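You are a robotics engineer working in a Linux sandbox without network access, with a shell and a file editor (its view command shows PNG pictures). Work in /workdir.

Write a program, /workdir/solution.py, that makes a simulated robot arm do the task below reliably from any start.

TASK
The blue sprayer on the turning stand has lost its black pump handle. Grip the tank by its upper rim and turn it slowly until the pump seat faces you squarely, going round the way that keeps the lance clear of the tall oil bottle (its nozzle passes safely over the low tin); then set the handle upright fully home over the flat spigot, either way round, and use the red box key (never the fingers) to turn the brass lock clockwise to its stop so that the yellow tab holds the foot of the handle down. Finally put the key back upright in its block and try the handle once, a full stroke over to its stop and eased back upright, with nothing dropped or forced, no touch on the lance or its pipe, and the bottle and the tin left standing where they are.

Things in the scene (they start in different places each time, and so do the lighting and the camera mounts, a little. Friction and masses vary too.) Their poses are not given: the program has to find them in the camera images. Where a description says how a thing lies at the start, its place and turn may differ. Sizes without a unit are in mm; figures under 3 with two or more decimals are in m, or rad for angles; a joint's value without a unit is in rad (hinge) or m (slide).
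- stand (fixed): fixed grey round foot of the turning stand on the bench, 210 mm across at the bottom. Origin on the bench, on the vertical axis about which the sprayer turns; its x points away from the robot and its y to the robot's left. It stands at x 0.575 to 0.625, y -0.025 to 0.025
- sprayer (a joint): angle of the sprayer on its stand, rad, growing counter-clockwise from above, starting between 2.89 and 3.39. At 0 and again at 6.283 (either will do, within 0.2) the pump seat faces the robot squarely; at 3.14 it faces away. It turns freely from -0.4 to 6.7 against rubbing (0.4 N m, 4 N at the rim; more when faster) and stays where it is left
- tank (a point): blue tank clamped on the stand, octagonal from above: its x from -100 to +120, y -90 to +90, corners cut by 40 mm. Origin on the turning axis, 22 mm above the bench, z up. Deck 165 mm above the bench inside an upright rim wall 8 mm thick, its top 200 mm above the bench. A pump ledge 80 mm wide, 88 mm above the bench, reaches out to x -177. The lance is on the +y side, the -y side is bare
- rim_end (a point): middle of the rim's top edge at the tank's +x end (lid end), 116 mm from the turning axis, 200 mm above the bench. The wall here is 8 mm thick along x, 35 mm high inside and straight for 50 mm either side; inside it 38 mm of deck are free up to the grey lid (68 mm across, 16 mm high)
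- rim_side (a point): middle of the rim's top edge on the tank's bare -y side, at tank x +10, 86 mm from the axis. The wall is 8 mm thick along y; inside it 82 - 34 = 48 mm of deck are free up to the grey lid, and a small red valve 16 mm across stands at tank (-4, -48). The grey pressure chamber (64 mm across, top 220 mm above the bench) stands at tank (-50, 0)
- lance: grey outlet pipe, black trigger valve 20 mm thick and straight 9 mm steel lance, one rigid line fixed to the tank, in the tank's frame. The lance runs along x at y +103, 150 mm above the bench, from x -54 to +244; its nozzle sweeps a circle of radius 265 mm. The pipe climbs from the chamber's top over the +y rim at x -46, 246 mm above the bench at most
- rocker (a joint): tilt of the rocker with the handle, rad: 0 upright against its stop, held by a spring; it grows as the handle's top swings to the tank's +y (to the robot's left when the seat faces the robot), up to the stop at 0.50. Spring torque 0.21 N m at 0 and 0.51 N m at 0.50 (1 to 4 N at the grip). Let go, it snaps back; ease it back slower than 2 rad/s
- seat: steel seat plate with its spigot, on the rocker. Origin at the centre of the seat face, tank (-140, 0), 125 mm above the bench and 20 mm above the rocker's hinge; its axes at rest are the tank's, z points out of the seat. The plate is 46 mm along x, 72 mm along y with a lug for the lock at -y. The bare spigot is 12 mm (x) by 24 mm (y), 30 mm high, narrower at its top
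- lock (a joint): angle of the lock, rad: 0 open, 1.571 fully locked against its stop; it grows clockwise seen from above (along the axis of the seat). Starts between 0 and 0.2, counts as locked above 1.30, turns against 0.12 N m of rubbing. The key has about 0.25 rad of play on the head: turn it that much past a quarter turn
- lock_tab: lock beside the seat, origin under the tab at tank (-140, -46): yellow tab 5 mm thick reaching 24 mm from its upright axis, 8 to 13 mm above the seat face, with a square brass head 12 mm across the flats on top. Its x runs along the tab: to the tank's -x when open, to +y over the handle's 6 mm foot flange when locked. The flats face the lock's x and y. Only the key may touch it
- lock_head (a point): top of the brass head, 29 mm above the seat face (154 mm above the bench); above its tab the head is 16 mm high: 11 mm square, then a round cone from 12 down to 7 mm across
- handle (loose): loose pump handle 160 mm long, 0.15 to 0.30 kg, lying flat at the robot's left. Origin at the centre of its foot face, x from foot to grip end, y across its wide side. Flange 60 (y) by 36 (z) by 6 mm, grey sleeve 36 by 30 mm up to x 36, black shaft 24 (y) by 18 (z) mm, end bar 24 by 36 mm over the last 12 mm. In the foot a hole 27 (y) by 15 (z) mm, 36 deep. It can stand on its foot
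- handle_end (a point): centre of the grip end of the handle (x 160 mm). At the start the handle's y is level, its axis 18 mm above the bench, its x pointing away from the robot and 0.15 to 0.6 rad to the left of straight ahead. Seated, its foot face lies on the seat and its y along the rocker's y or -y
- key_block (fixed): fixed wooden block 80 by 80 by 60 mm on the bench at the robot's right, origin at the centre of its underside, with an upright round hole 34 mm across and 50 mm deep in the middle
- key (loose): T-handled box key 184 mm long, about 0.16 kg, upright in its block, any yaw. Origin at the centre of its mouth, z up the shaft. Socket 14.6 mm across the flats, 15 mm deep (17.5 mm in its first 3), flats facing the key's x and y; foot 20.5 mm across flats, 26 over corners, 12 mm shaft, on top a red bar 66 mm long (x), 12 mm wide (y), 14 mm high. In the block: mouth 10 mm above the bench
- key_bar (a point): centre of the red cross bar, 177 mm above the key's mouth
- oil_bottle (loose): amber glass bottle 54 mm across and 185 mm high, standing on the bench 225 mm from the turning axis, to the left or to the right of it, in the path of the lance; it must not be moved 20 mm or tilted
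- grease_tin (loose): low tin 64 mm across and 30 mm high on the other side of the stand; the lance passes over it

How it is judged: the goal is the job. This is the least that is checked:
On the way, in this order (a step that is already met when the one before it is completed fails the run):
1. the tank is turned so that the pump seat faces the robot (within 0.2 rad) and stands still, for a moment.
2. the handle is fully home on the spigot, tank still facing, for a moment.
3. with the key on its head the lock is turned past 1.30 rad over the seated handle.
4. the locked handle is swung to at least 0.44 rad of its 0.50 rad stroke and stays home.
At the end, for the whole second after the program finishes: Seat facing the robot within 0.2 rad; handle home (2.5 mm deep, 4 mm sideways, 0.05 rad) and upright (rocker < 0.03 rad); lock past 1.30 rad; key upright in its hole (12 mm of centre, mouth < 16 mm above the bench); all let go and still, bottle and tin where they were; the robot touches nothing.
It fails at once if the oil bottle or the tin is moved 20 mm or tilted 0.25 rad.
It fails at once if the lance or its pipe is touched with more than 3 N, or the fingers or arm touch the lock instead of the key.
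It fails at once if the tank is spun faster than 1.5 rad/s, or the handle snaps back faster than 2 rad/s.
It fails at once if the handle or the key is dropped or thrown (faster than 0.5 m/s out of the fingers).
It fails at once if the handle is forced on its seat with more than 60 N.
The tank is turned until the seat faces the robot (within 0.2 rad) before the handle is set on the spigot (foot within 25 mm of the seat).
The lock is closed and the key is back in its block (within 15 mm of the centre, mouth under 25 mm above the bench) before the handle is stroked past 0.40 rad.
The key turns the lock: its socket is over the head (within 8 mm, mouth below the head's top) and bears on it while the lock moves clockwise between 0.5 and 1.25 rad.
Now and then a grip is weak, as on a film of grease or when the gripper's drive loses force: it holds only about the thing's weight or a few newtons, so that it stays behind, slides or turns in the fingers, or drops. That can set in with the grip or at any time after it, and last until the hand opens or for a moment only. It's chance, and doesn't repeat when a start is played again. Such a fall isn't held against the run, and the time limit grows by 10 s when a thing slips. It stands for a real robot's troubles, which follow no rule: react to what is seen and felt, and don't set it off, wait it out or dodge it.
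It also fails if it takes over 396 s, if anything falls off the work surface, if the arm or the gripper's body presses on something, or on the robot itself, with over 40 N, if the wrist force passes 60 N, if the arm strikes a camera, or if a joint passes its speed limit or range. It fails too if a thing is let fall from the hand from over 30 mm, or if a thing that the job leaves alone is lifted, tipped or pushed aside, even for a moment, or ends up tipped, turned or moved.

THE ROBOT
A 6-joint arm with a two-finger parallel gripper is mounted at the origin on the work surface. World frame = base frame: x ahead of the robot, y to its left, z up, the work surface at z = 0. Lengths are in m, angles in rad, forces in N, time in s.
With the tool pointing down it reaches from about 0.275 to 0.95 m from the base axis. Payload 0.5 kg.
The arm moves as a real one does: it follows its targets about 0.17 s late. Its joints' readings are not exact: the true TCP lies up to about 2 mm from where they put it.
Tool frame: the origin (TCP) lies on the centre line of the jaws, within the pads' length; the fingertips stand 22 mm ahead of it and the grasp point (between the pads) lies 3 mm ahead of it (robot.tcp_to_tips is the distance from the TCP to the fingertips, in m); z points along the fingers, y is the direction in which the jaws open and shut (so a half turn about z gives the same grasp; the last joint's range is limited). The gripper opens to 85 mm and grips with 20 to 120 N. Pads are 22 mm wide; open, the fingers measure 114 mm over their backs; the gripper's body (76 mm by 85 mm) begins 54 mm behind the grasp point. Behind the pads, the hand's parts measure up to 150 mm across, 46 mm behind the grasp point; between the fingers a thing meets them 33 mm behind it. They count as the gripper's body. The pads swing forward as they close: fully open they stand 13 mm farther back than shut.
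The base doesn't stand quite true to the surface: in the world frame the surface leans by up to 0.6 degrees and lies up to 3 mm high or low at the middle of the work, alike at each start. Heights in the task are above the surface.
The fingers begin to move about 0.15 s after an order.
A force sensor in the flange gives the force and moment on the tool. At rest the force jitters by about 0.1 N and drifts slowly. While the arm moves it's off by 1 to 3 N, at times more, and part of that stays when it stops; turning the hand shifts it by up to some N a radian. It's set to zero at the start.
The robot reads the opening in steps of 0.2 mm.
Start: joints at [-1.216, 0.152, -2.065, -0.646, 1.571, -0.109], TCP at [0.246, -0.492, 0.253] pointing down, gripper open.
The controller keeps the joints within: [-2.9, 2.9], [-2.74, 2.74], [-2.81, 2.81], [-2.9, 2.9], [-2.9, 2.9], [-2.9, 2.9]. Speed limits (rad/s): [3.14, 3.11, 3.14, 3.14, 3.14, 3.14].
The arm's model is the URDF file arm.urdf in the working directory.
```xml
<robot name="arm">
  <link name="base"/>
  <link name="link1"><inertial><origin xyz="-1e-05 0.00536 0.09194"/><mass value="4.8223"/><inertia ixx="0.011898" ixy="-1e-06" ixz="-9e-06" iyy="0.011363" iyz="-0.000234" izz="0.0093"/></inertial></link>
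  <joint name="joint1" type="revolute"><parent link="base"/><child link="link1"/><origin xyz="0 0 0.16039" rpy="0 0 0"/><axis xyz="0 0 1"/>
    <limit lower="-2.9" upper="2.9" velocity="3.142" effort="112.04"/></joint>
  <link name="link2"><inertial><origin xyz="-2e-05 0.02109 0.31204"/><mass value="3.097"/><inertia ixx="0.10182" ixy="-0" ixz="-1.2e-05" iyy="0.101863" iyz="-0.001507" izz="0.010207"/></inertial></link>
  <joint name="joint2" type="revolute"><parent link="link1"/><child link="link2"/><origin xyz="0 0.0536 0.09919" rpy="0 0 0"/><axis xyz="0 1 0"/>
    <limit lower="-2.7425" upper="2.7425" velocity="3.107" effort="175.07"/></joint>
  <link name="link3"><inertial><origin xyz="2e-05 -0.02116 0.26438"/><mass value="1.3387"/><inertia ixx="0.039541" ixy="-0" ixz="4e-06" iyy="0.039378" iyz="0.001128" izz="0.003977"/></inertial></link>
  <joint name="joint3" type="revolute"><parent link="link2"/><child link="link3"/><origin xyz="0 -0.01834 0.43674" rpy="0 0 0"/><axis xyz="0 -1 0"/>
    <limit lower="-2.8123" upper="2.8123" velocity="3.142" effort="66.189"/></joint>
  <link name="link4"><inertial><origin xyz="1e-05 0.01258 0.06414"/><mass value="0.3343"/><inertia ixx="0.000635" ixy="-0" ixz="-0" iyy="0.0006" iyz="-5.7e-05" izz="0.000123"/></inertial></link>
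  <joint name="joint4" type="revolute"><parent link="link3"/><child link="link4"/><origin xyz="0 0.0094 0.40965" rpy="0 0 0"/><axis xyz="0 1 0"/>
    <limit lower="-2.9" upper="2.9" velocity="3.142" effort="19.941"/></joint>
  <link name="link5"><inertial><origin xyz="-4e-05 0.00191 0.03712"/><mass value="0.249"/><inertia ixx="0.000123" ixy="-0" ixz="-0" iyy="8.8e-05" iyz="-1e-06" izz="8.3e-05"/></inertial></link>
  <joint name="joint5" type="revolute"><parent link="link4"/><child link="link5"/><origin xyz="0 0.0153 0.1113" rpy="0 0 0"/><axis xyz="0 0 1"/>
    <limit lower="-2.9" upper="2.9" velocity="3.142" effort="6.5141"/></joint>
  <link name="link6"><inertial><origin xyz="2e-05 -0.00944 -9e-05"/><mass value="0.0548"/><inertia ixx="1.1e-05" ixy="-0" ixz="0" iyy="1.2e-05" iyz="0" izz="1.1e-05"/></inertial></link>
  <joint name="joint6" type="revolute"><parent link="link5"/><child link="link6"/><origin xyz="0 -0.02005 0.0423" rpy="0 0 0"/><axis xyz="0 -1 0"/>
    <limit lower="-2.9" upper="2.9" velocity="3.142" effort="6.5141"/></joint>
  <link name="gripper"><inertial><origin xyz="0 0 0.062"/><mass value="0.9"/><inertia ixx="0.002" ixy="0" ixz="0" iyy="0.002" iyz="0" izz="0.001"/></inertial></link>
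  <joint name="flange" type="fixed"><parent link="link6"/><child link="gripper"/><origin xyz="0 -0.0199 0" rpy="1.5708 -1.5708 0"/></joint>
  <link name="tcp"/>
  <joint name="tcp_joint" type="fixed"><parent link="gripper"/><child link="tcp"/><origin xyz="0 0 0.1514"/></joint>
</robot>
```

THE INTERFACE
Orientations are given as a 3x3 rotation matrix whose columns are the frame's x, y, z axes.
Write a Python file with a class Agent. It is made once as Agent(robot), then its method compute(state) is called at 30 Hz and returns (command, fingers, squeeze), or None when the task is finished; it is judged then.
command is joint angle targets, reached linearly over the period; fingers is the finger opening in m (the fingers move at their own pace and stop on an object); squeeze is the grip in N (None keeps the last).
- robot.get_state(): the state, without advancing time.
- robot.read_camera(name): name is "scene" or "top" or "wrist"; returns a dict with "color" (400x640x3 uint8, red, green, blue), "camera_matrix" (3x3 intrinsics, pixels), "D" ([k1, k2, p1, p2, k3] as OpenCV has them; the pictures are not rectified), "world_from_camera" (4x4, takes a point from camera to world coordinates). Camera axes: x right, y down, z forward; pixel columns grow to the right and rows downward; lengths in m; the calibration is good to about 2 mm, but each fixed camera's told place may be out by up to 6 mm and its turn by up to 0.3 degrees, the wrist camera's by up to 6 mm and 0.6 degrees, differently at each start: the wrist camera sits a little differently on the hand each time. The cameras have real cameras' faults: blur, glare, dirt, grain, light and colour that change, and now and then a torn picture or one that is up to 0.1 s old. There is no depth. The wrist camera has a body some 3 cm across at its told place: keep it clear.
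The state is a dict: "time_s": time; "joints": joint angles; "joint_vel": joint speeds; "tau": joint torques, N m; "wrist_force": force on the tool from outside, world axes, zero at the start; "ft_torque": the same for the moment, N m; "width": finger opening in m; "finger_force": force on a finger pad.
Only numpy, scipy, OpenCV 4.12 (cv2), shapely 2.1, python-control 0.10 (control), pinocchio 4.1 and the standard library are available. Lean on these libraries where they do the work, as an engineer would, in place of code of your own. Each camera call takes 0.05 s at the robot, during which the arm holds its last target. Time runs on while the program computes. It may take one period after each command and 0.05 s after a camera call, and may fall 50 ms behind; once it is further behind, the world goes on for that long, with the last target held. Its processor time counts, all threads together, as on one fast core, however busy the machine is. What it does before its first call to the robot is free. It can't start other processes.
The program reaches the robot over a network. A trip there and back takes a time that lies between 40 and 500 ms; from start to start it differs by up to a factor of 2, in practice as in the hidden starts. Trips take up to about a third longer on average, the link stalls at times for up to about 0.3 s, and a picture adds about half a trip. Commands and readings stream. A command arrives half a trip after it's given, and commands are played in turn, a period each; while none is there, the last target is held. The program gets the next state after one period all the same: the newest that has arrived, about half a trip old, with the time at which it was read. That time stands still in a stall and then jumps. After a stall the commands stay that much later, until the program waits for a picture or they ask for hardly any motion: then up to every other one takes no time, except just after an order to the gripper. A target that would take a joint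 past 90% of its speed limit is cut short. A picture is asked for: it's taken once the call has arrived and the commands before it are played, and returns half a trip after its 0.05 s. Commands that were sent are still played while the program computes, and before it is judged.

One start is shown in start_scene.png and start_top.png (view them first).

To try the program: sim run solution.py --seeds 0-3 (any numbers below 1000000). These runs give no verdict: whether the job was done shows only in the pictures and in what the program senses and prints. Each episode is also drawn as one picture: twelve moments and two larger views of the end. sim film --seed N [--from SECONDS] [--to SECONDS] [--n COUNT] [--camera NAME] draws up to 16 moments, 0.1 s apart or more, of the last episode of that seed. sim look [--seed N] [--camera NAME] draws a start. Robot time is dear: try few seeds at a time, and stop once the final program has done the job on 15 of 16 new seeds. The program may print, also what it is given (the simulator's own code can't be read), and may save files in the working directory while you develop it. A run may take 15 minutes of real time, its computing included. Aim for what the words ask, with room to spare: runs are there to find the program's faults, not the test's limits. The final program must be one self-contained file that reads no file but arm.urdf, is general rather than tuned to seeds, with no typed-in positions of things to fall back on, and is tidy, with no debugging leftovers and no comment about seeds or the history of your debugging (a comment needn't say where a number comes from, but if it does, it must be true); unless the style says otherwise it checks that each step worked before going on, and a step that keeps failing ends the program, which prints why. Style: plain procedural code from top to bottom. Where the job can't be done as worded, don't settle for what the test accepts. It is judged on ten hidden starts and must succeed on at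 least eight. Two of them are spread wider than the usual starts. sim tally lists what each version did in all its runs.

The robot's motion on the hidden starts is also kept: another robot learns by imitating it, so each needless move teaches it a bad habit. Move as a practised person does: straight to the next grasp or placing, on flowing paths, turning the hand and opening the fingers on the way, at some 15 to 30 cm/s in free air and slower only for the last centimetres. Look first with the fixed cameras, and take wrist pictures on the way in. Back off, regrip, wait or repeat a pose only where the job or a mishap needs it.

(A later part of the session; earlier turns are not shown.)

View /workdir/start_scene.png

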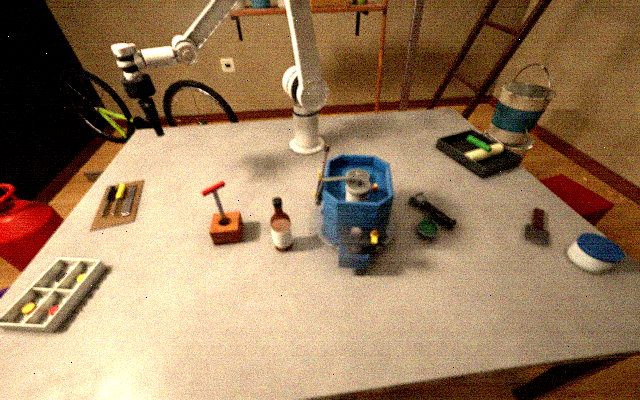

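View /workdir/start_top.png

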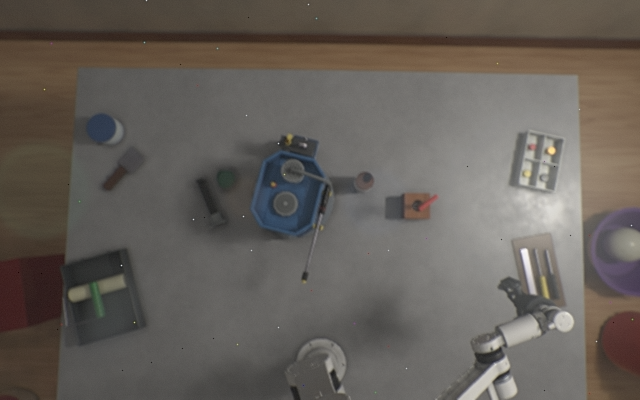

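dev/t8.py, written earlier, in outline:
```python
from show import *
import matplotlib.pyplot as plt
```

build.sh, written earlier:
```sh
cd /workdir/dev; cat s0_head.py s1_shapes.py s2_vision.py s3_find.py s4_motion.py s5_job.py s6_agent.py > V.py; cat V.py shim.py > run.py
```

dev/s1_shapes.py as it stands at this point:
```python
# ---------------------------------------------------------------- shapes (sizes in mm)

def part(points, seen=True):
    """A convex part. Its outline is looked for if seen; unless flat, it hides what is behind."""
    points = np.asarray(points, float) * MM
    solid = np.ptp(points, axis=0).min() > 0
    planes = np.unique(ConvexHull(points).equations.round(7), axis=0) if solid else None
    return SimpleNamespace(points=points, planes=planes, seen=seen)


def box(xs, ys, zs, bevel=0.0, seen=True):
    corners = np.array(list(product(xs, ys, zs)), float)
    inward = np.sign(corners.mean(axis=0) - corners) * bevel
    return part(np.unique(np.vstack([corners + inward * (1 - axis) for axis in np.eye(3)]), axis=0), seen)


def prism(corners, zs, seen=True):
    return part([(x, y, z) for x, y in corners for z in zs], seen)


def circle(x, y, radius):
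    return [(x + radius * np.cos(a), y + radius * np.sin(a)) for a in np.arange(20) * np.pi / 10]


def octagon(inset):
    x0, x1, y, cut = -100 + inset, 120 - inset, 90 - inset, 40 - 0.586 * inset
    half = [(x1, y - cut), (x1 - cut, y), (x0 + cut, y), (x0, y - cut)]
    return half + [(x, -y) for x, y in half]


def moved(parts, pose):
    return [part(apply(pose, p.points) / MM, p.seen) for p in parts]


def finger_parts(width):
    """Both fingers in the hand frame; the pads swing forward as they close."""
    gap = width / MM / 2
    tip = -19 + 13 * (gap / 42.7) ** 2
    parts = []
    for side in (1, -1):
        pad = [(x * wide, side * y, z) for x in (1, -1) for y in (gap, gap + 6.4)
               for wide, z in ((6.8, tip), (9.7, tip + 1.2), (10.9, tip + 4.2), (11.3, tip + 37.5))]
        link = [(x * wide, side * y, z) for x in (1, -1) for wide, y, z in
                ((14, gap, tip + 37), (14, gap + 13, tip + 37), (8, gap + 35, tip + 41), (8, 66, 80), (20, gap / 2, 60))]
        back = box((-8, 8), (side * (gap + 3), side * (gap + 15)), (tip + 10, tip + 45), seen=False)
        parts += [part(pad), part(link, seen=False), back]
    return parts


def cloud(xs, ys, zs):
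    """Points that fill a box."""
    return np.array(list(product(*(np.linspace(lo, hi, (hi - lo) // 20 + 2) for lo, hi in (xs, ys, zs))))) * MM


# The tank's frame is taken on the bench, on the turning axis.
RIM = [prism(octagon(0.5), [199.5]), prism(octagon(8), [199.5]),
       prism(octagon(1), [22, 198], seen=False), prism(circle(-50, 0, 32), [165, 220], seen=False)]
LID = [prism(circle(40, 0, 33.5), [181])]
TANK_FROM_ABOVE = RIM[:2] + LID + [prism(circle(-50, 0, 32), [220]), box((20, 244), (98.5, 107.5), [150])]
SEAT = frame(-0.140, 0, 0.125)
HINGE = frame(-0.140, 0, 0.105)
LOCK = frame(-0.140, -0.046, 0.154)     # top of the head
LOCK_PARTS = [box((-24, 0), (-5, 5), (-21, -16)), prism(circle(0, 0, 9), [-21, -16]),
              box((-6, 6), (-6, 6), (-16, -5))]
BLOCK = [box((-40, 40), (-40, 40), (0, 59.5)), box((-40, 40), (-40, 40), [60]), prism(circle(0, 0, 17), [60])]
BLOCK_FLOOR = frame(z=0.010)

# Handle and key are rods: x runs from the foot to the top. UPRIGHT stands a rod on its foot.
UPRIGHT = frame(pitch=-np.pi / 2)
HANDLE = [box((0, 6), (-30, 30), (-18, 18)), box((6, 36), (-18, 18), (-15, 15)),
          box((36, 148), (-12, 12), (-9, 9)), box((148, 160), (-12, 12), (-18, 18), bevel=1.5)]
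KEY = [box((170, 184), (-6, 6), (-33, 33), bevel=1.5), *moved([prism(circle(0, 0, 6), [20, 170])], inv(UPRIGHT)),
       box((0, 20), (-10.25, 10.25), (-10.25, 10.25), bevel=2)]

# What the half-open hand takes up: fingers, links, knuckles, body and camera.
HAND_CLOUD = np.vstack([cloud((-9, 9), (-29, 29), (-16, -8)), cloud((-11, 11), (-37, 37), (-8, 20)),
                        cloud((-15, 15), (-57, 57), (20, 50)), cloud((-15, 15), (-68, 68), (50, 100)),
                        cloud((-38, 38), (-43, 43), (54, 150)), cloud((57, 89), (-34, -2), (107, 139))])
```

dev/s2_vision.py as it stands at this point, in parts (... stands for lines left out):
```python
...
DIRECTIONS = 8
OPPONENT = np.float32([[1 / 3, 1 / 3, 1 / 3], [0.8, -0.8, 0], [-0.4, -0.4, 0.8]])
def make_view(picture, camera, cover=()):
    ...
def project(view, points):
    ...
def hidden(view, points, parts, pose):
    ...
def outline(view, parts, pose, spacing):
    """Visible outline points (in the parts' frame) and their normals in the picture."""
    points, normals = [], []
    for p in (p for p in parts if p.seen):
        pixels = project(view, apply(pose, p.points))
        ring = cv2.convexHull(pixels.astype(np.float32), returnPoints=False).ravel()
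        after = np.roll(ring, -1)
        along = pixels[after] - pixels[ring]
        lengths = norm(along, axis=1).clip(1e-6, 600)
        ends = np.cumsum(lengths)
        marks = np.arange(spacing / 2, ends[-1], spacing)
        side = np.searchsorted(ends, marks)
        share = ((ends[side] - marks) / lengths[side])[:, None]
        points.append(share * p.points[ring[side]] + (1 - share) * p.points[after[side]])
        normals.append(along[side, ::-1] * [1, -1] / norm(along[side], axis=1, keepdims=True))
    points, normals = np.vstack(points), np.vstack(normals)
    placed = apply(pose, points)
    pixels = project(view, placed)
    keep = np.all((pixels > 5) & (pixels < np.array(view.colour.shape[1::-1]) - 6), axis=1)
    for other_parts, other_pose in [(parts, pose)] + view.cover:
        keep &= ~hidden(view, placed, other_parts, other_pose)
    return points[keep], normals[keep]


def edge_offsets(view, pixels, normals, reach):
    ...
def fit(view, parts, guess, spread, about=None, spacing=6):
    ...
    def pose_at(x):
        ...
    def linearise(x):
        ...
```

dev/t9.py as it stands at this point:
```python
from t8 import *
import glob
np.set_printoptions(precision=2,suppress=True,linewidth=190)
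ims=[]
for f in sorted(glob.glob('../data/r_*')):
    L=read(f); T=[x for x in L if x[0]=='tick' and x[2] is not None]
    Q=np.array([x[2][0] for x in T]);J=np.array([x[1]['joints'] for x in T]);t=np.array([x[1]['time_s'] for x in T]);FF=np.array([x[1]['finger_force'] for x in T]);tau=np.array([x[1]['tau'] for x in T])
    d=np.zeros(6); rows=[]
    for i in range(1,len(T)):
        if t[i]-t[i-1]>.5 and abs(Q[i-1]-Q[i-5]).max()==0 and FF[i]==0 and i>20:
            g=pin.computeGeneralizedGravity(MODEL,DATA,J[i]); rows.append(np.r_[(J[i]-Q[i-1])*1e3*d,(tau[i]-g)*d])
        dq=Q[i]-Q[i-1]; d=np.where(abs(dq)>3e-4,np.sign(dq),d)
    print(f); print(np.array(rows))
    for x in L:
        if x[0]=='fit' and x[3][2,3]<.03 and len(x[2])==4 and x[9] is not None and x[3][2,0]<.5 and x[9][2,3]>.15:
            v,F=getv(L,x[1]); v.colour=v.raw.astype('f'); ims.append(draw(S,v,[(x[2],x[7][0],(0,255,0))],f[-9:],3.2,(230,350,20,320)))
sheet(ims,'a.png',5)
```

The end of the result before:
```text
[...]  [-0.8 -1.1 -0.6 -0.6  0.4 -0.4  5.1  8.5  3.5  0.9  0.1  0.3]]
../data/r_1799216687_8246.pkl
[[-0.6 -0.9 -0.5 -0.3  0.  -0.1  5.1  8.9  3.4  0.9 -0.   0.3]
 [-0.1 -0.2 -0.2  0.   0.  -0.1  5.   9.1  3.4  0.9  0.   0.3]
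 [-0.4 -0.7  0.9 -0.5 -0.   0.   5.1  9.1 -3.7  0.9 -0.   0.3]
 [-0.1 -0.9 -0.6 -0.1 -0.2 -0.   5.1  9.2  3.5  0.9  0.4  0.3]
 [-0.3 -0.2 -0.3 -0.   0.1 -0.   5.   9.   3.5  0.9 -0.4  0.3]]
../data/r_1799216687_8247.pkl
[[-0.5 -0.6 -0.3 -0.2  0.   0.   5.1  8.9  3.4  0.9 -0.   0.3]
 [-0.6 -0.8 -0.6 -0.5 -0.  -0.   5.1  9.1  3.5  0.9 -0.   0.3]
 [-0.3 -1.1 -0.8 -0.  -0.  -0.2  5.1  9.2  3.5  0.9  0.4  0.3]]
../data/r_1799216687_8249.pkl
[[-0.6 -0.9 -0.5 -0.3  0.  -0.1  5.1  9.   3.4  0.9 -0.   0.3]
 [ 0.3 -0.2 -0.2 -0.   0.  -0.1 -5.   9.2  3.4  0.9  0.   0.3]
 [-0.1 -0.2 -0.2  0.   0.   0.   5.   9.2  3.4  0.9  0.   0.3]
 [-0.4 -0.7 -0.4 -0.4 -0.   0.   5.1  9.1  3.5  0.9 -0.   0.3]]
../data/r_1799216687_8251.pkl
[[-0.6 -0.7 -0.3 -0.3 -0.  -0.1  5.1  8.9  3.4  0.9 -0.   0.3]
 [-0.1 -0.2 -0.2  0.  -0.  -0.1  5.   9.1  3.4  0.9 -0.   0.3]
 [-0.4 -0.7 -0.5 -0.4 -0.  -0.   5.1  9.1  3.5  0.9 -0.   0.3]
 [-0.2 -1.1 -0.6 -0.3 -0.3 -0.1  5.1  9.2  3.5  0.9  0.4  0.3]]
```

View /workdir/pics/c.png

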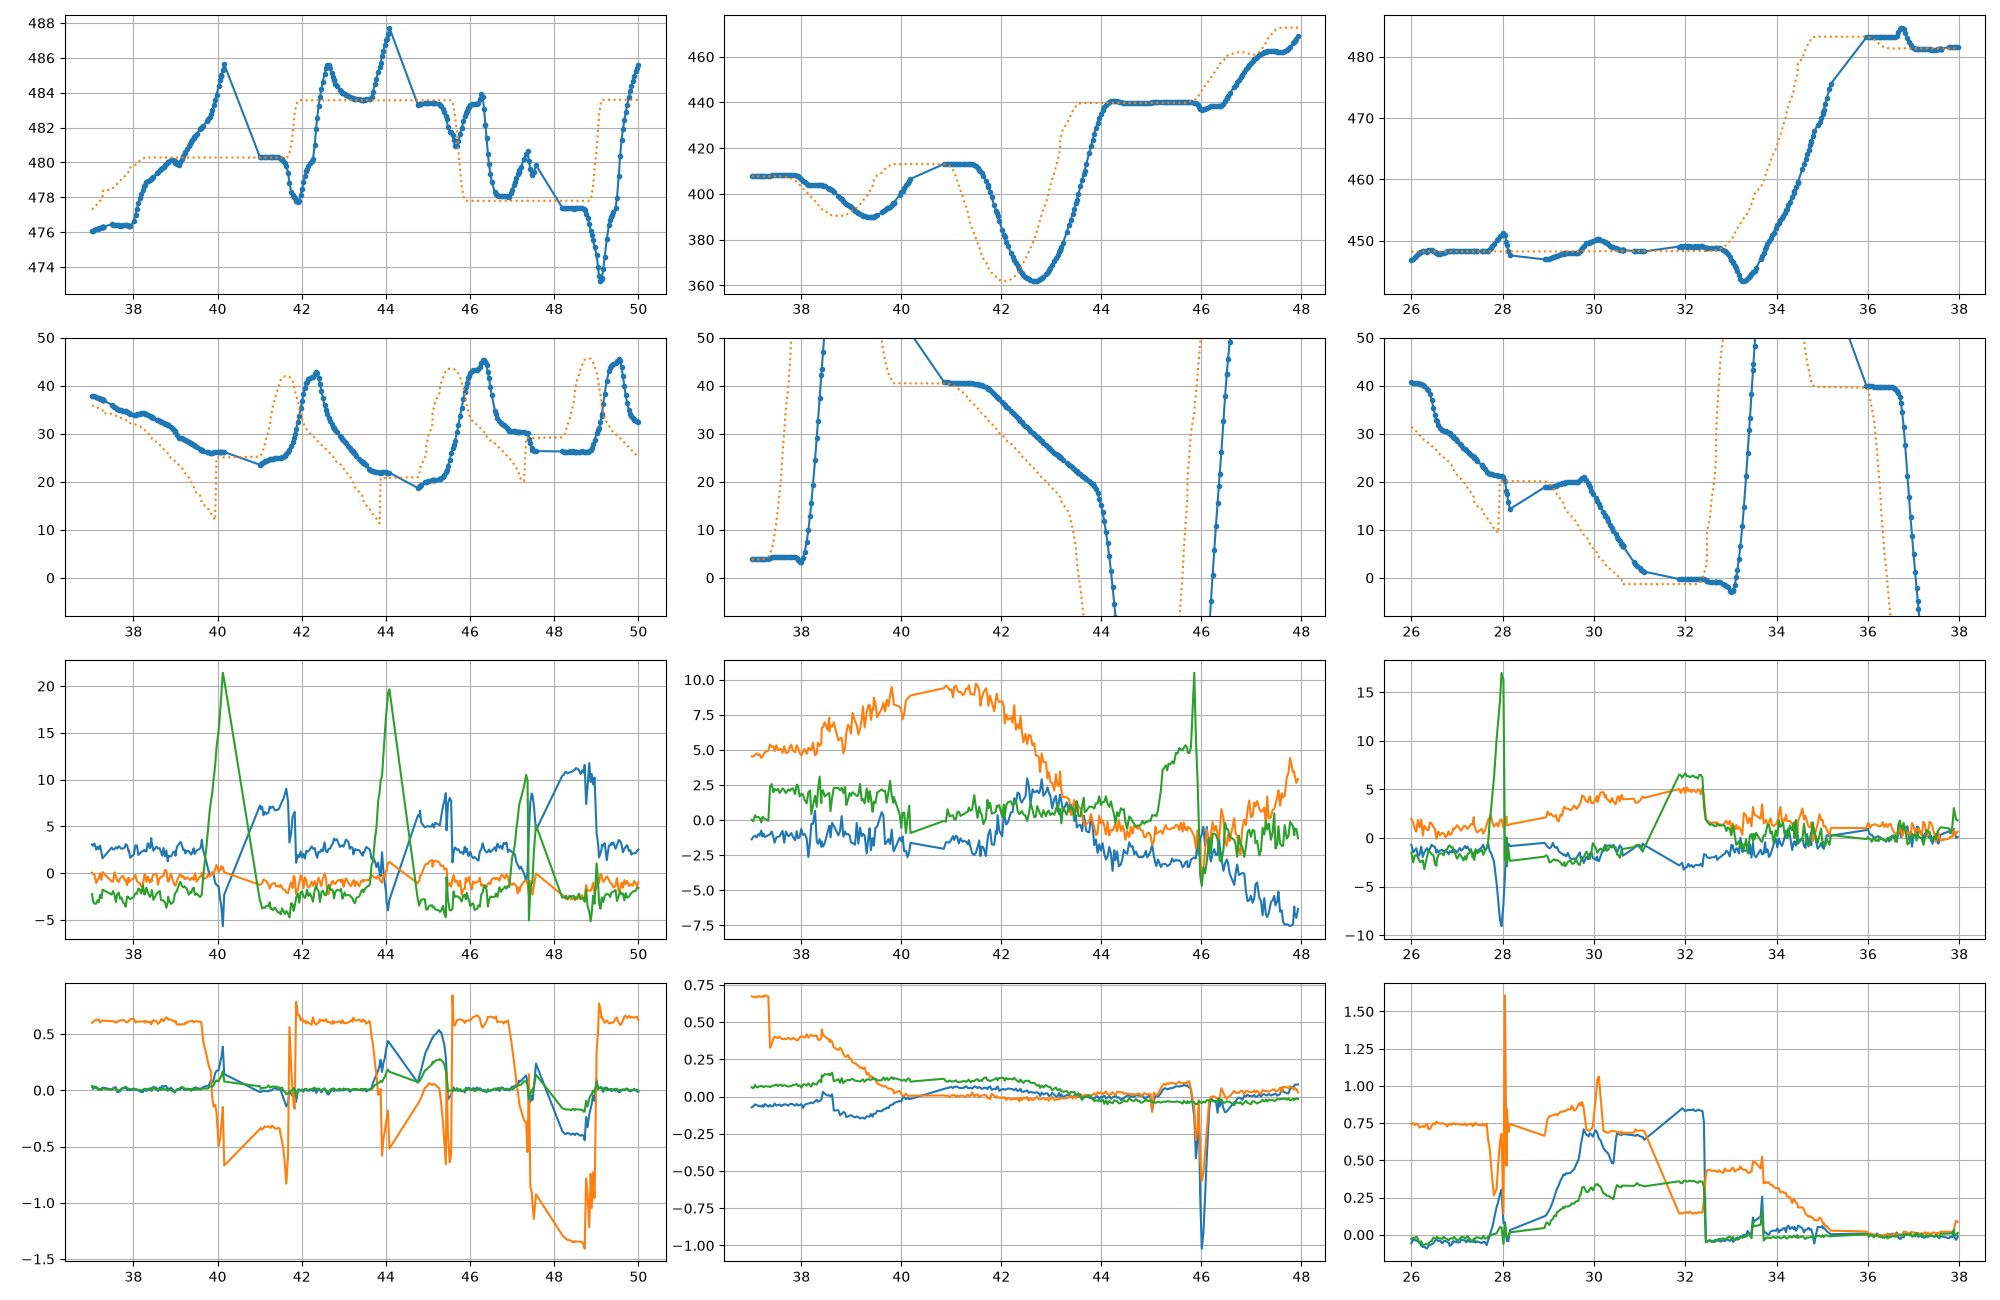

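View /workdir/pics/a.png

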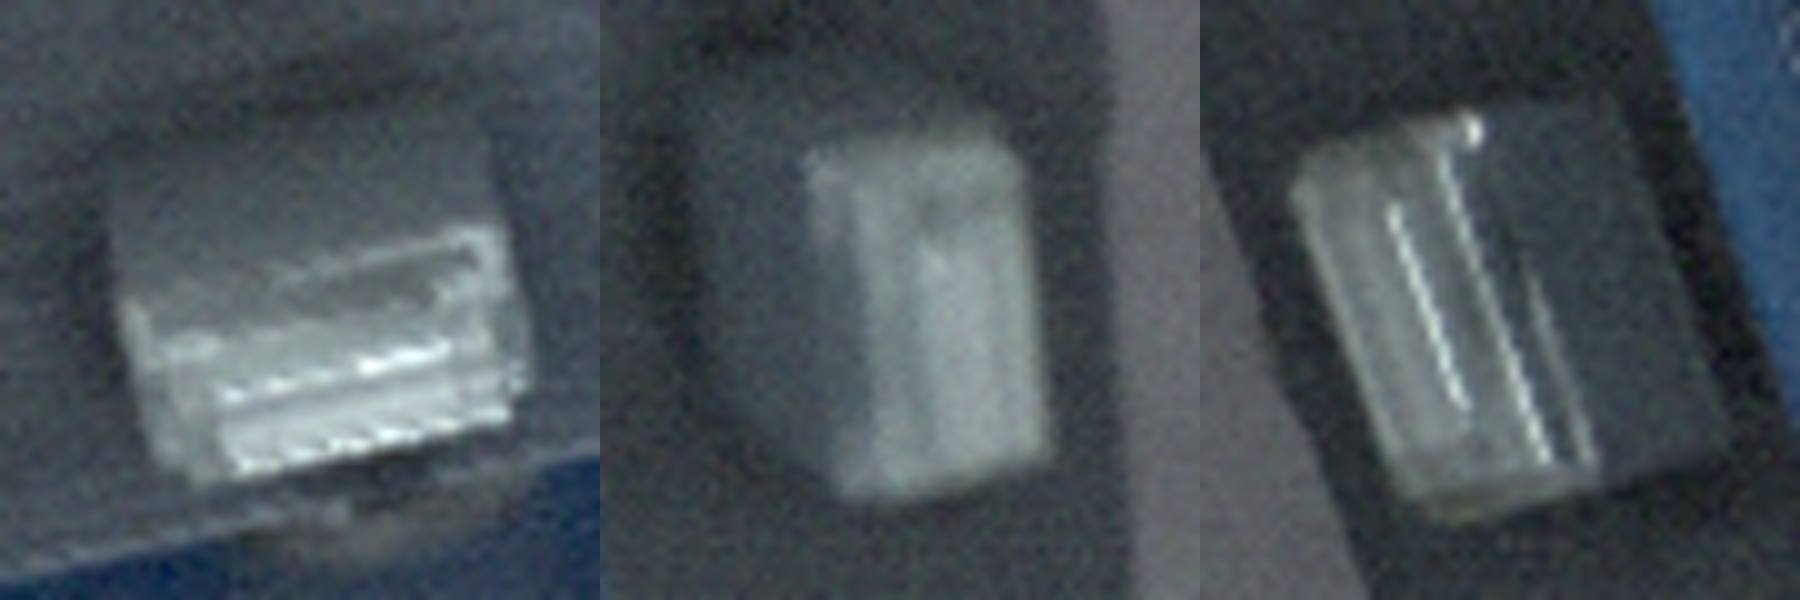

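```bash
cd /workdir/dev; python - <<'E'
s=open('s1_shapes.py').read()
a=s.index("def part("); b=s.index("def prism(")
s=s[:a]+'''def part(points, seen=True, edges=None):
    """A convex part. If seen, its edges (or else its outline) are looked for in pictures;
    unless it is flat, it hides what is behind it."""
    points = np.asarray(points, float) * MM
    solid = np.linalg.matrix_rank(points - points[0], tol=1e-6) == 3
    planes = np.unique(ConvexHull(points).equations.round(7), axis=0) if solid else None
    return SimpleNamespace(points=points, planes=planes, seen=seen, edges=edges)


def box(xs, ys, zs, seen=True):
    corners = np.array(list(product(xs, ys, zs)), float)
    edges = np.argwhere(np.triu(np.sum(corners[:, None] != corners, axis=2) == 1))
    return part(corners, seen, edges.T)


def rounded_box(xs, ys, zs, radius):
    corners = np.array(list(product(xs, ys, zs)), float)
    outward = np.sign(corners - corners.mean(axis=0))
    ways = [np.array(way) / norm(way) for way in product((0, 1), repeat=3) if any(way)]
    return part(np.vstack([corners + radius * outward * (way - 1) for way in ways]))


'''+s[b:]
s=s.replace("part(apply(pose, p.points) / MM, p.seen)","part(apply(pose, p.points) / MM, p.seen, p.edges)")
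s=s.replace("box((36, 148), (-12, 12), (-9, 9)), box((148, 160), (-12, 12), (-18, 18), bevel=1.5)]","rounded_box((33, 151), (-12, 12), (-9, 9), 2), rounded_box((148, 160), (-12, 12), (-18, 18), 2.5)]")
s=s.replace("box((170, 184), (-6, 6), (-33, 33), bevel=1.5)","rounded_box((170, 184), (-6, 6), (-33, 33), 2.5)").replace("box((0, 20), (-10.25, 10.25), (-10.25, 10.25), bevel=2)","box((0, 15), (-10.25, 10.25), (-10.25, 10.25))")
s=s.replace("BLOCK = [box((-40, 40), (-40, 40), (0, 59.5)), box((-40, 40), (-40, 40), [60]), prism","BLOCK = [box((-40, 40), (-40, 40), (0, 60)), prism")
s=s.replace("prism(octagon(1), [22, 198], seen=False)","prism(octagon(1), [22, 180], seen=False)")
s=s.replace("BLOCK = [","SEAT_PLATE = [box((-163, -117), (-36, 36), [125]), box((-157, -123), (-72, -36), [124])]\nBLOCK = [",1)
open('s1_shapes.py','w').write(s)
s=open('s2_vision.py').read()
s=s.replace('''        ring = cv2.convexHull(pixels.astype(np.float32), returnPoints=False).ravel()
        after = np.roll(ring, -1)
''','''        ring = cv2.convexHull(pixels.astype(np.float32), returnPoints=False).ravel()
        ring, after = (ring, np.roll(ring, -1)) if p.edges is None else p.edges
''')
s=s.replace("ring[side]","first[side]").replace("ring, after =","first, second =").replace("pixels[after] - pixels[ring]","pixels[second] - pixels[first]").replace("after[side]","second[side]")
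open('s2_vision.py','w').write(s)
E
sh build.sh; cat > t11.py <<'E'
from t8 import *
import glob
np.set_printoptions(precision=1,suppress=True,linewidth=190)
ims=[];ims2=[];ims3=[]
def cov(v,w): v.cover=[(finger_parts(w),v.hand)]
for f in sorted(glob.glob('../data/r_*')):
    L=read(f); print(f); done=0
    for x in L:
        if x[0]!='fit' or x[9] is None: continue
        n=len(x[2]); hp=coords(x[9])
        if x[3][2,3]<.03 and n==4 and x[3][2,0]<.5 and hp[2]>.15 and abs(x[3][2,3]-.018)<.004:
            v,F=getv(L,x[1]); cov(v,.042); T,q=fit(v,HANDLE,x[3],x[4],x[5]); print(' lying',coords(inv(x[7][0])@T)*1e3,q); dx=(inv(x[7][0])@T)[0,3]
            v.colour=v.raw.astype('f'); ims.append(draw(S,v,[(HANDLE,T,(0,255,0))],f[-9:],3.2,(230,350,20,320)))
        if hp[4]<-.5 and n==4 and done<1:
            done+=1; v,F=getv(L,x[1]); cov(v,.023); g=x[3]@frame(dx)
            T,q=fit(v,HANDLE,g,(.004,.001,.004,.01,.02,.01),v.hand); print(' inhand',coords(inv(g)@T)*1e3,q,'foot',T[:3,3]*1e3)
            v.cover.append((HANDLE,T)); tk=F[1][3]
            lp=moved(LOCK_PARTS,LOCK@frame(yaw=-.1))
            A,q=fit(v,RIM+lp+SEAT_PLATE,tk,(.005,.005,.003,.04,0,0)); print(' prior',(tk@SEAT)[:3,3]*1e3,'rim',(A@SEAT)[:3,3]*1e3,q)
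            v.cover.append((RIM,A)); B,q=fit(v,lp+SEAT_PLATE,A,(.004,.004,0,0,0,0),spacing=3); print(' local',(B@SEAT)[:3,3]*1e3,q)
            v.colour=v.raw.astype('f'); im=draw(S,v,[(lp+SEAT_PLATE,B,(0,0,255))],f[-9:],2,(150,630,180,400)); v.cover=v.cover[:1]; im2=draw(S,v,[(HANDLE,T,(0,255,0))],f[-9:],2,(150,630,180,400)); im[:,:330]=im2[:,:330]; ims2.append(im)
            Ts=[y for y in L if y[0]=='tick' and y[2] is not None and y[1]['finger_force']>10 and coords(y[3])[4]<-.5]
            y=Ts[-1]; print(' foot at release',(hand_pose(y[1]['joints'])@inv(v.hand)@T)[:3,3]*1e3,y[1]['wrist_force'],y[1]['ft_torque'])
        if abs(hp[4])<.1 and hp[2]>.32 and n==7 and done==1:
            done+=1; v,F=getv(L,x[1]); cov(v,.0115); K,q=fit(v,KEY,F[0][3] if len(F[0][2])==3 and F[0][2][0].points[:,0].max()>.1 else np.eye(4),F[0][4],v.hand); print(' key',coords(inv(F[0][3])@K)*1e3,q)
            A,q=fit(v,RIM+lp+SEAT_PLATE,x[3],(.005,.005,.003,.04,0,0));B,q2=fit(v,lp+SEAT_PLATE,A,(.004,.004,0,0,0,0),spacing=3);print(' keystage',(A@SEAT)[:3,3]*1e3,(B@SEAT)[:3,3]*1e3,q,q2)
            v.colour=v.raw.astype('f'); ims3.append(draw(S,v,[(lp+SEAT_PLATE,B,(0,0,255)),(KEY,K,(0,255,0))],f[-9:],3,(100,420,40,300)))
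sheet(ims,'a.png',5);sheet(ims2,'b.png',2);sheet(ims3,'c.png',2)
E
python t11.py
```

View /workdir/pics/b.png

View /workdir/pics/c.png

```text
../data/r_1799216001_6790.pkl
 lying [ 1.1 -0.1  1.2  0.8 -0.   0. ] 0.8387096774193549
 inhand [-3.   0.2  2.7  5.6 -2.5  4.7] 0.8455882352941176 foot [420.8 121.4 175. ]
 prior [422.6  50.8 126. ] rim [423.6  50.4 124.3] 0.6288343558282209
 local [424.1  50.9 124.3] 0.5745614035087719
 foot at release [425.2  49.8 123.8] [-7.  -0.1 27.3] [ 0.3 -1.1  0. ]
../data/r_1799216687_8246.pkl
 lying [-2.6 -0.1  0.7  2.1 -0.   0. ] 0.8238993710691824
 inhand [-3.2 -0.1  2.3  3.7 -3.3  1.5] 0.8062015503875969 foot [420.2  59.5 172.7]
 prior [421.3 -11.3 125.8] rim [423.  -10.  126.5] 0.6298507462686567
 local [423.1 -10.2 126.5] 0.6083333333333333
 foot at release [422.5 -10.4 128.5] [-4.9 -3.7 -4.4] [-0.1  0.9 -0. ]
 key [  2.9   0.5  -2.7  -3.2 -14.9  -2.9] 0.907563025210084
 keystage [422.2  -9.9 128.4] [423.7  -9.6 128.4] 0.7634854771784232 0.7734375
../data/r_1799216687_8247.pkl
 lying [ 0.7 -0.1  0.4  1.5 -0.   0. ] 0.8930817610062893
 inhand [-2.8 -0.1  1.   2.8 -7.5 -1. ] 0.7596899224806202 foot [446.4  82.9 174.4]
 prior [446.6  12.5 124.7] rim [447.5  13.7 124.1] 0.6132930513595166
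 local [448.   14.1 124.1] 0.6238938053097345
 foot at release [448.1  12.1 126.5] [-1.7  4.4  3.3] [0.8 0.2 0.3]
 key [ 0.7  0.   0.9 -1.8  9.6 -0.9] 0.9029126213592233
 keystage [446.3  14.6 127.2] [446.5  14.6 127.2] 0.6518218623481782 0.6804511278195489
../data/r_1799216687_8249.pkl
 lying [-5.4 -0.1  0.8  2.1 -0.   0. ] 0.8246753246753247
 inhand [-2.5 -0.   1.7  2.1 -3.9  3.2] 0.8782608695652174 foot [475.1   6.9 166.4]
 prior [476.  -65.6 122. ] rim [478.7 -63.2 123. ] 0.6612377850162866
 local [479.2 -62.4 123. ] 0.6127450980392157
 foot at release [478.9 -65.5 156.2] [ 3.7 -1.3  9.5] [-0.1 -1.1 -0. ]
../data/r_1799216687_8251.pkl
 lying [ 0.4 -0.1 -0.3  1.2 -0.   0. ] 0.738562091503268
 inhand [ -1.6  -0.2  -0.1   4.5 -12.3   2.2] 0.7857142857142857 foot [410.3  18.7 174.6]
 prior [409.3 -51.3 124.1] rim [409.1 -49.1 128.6] 0.6754385964912281
 local [410.4 -48.3 128.6] 0.6964980544747081
 foot at release [407.9 -50.6 130.7] [-1.1  5.  -0.1] [-0.1  0.7  0.1]
 key [  1.7  -0.6  -5.4   1.3 -17.8   0.7] 0.9183673469387755
 keystage [409.5 -50.3 128. ] [410.5 -50.2 128. ] 0.632 0.6349809885931559
```

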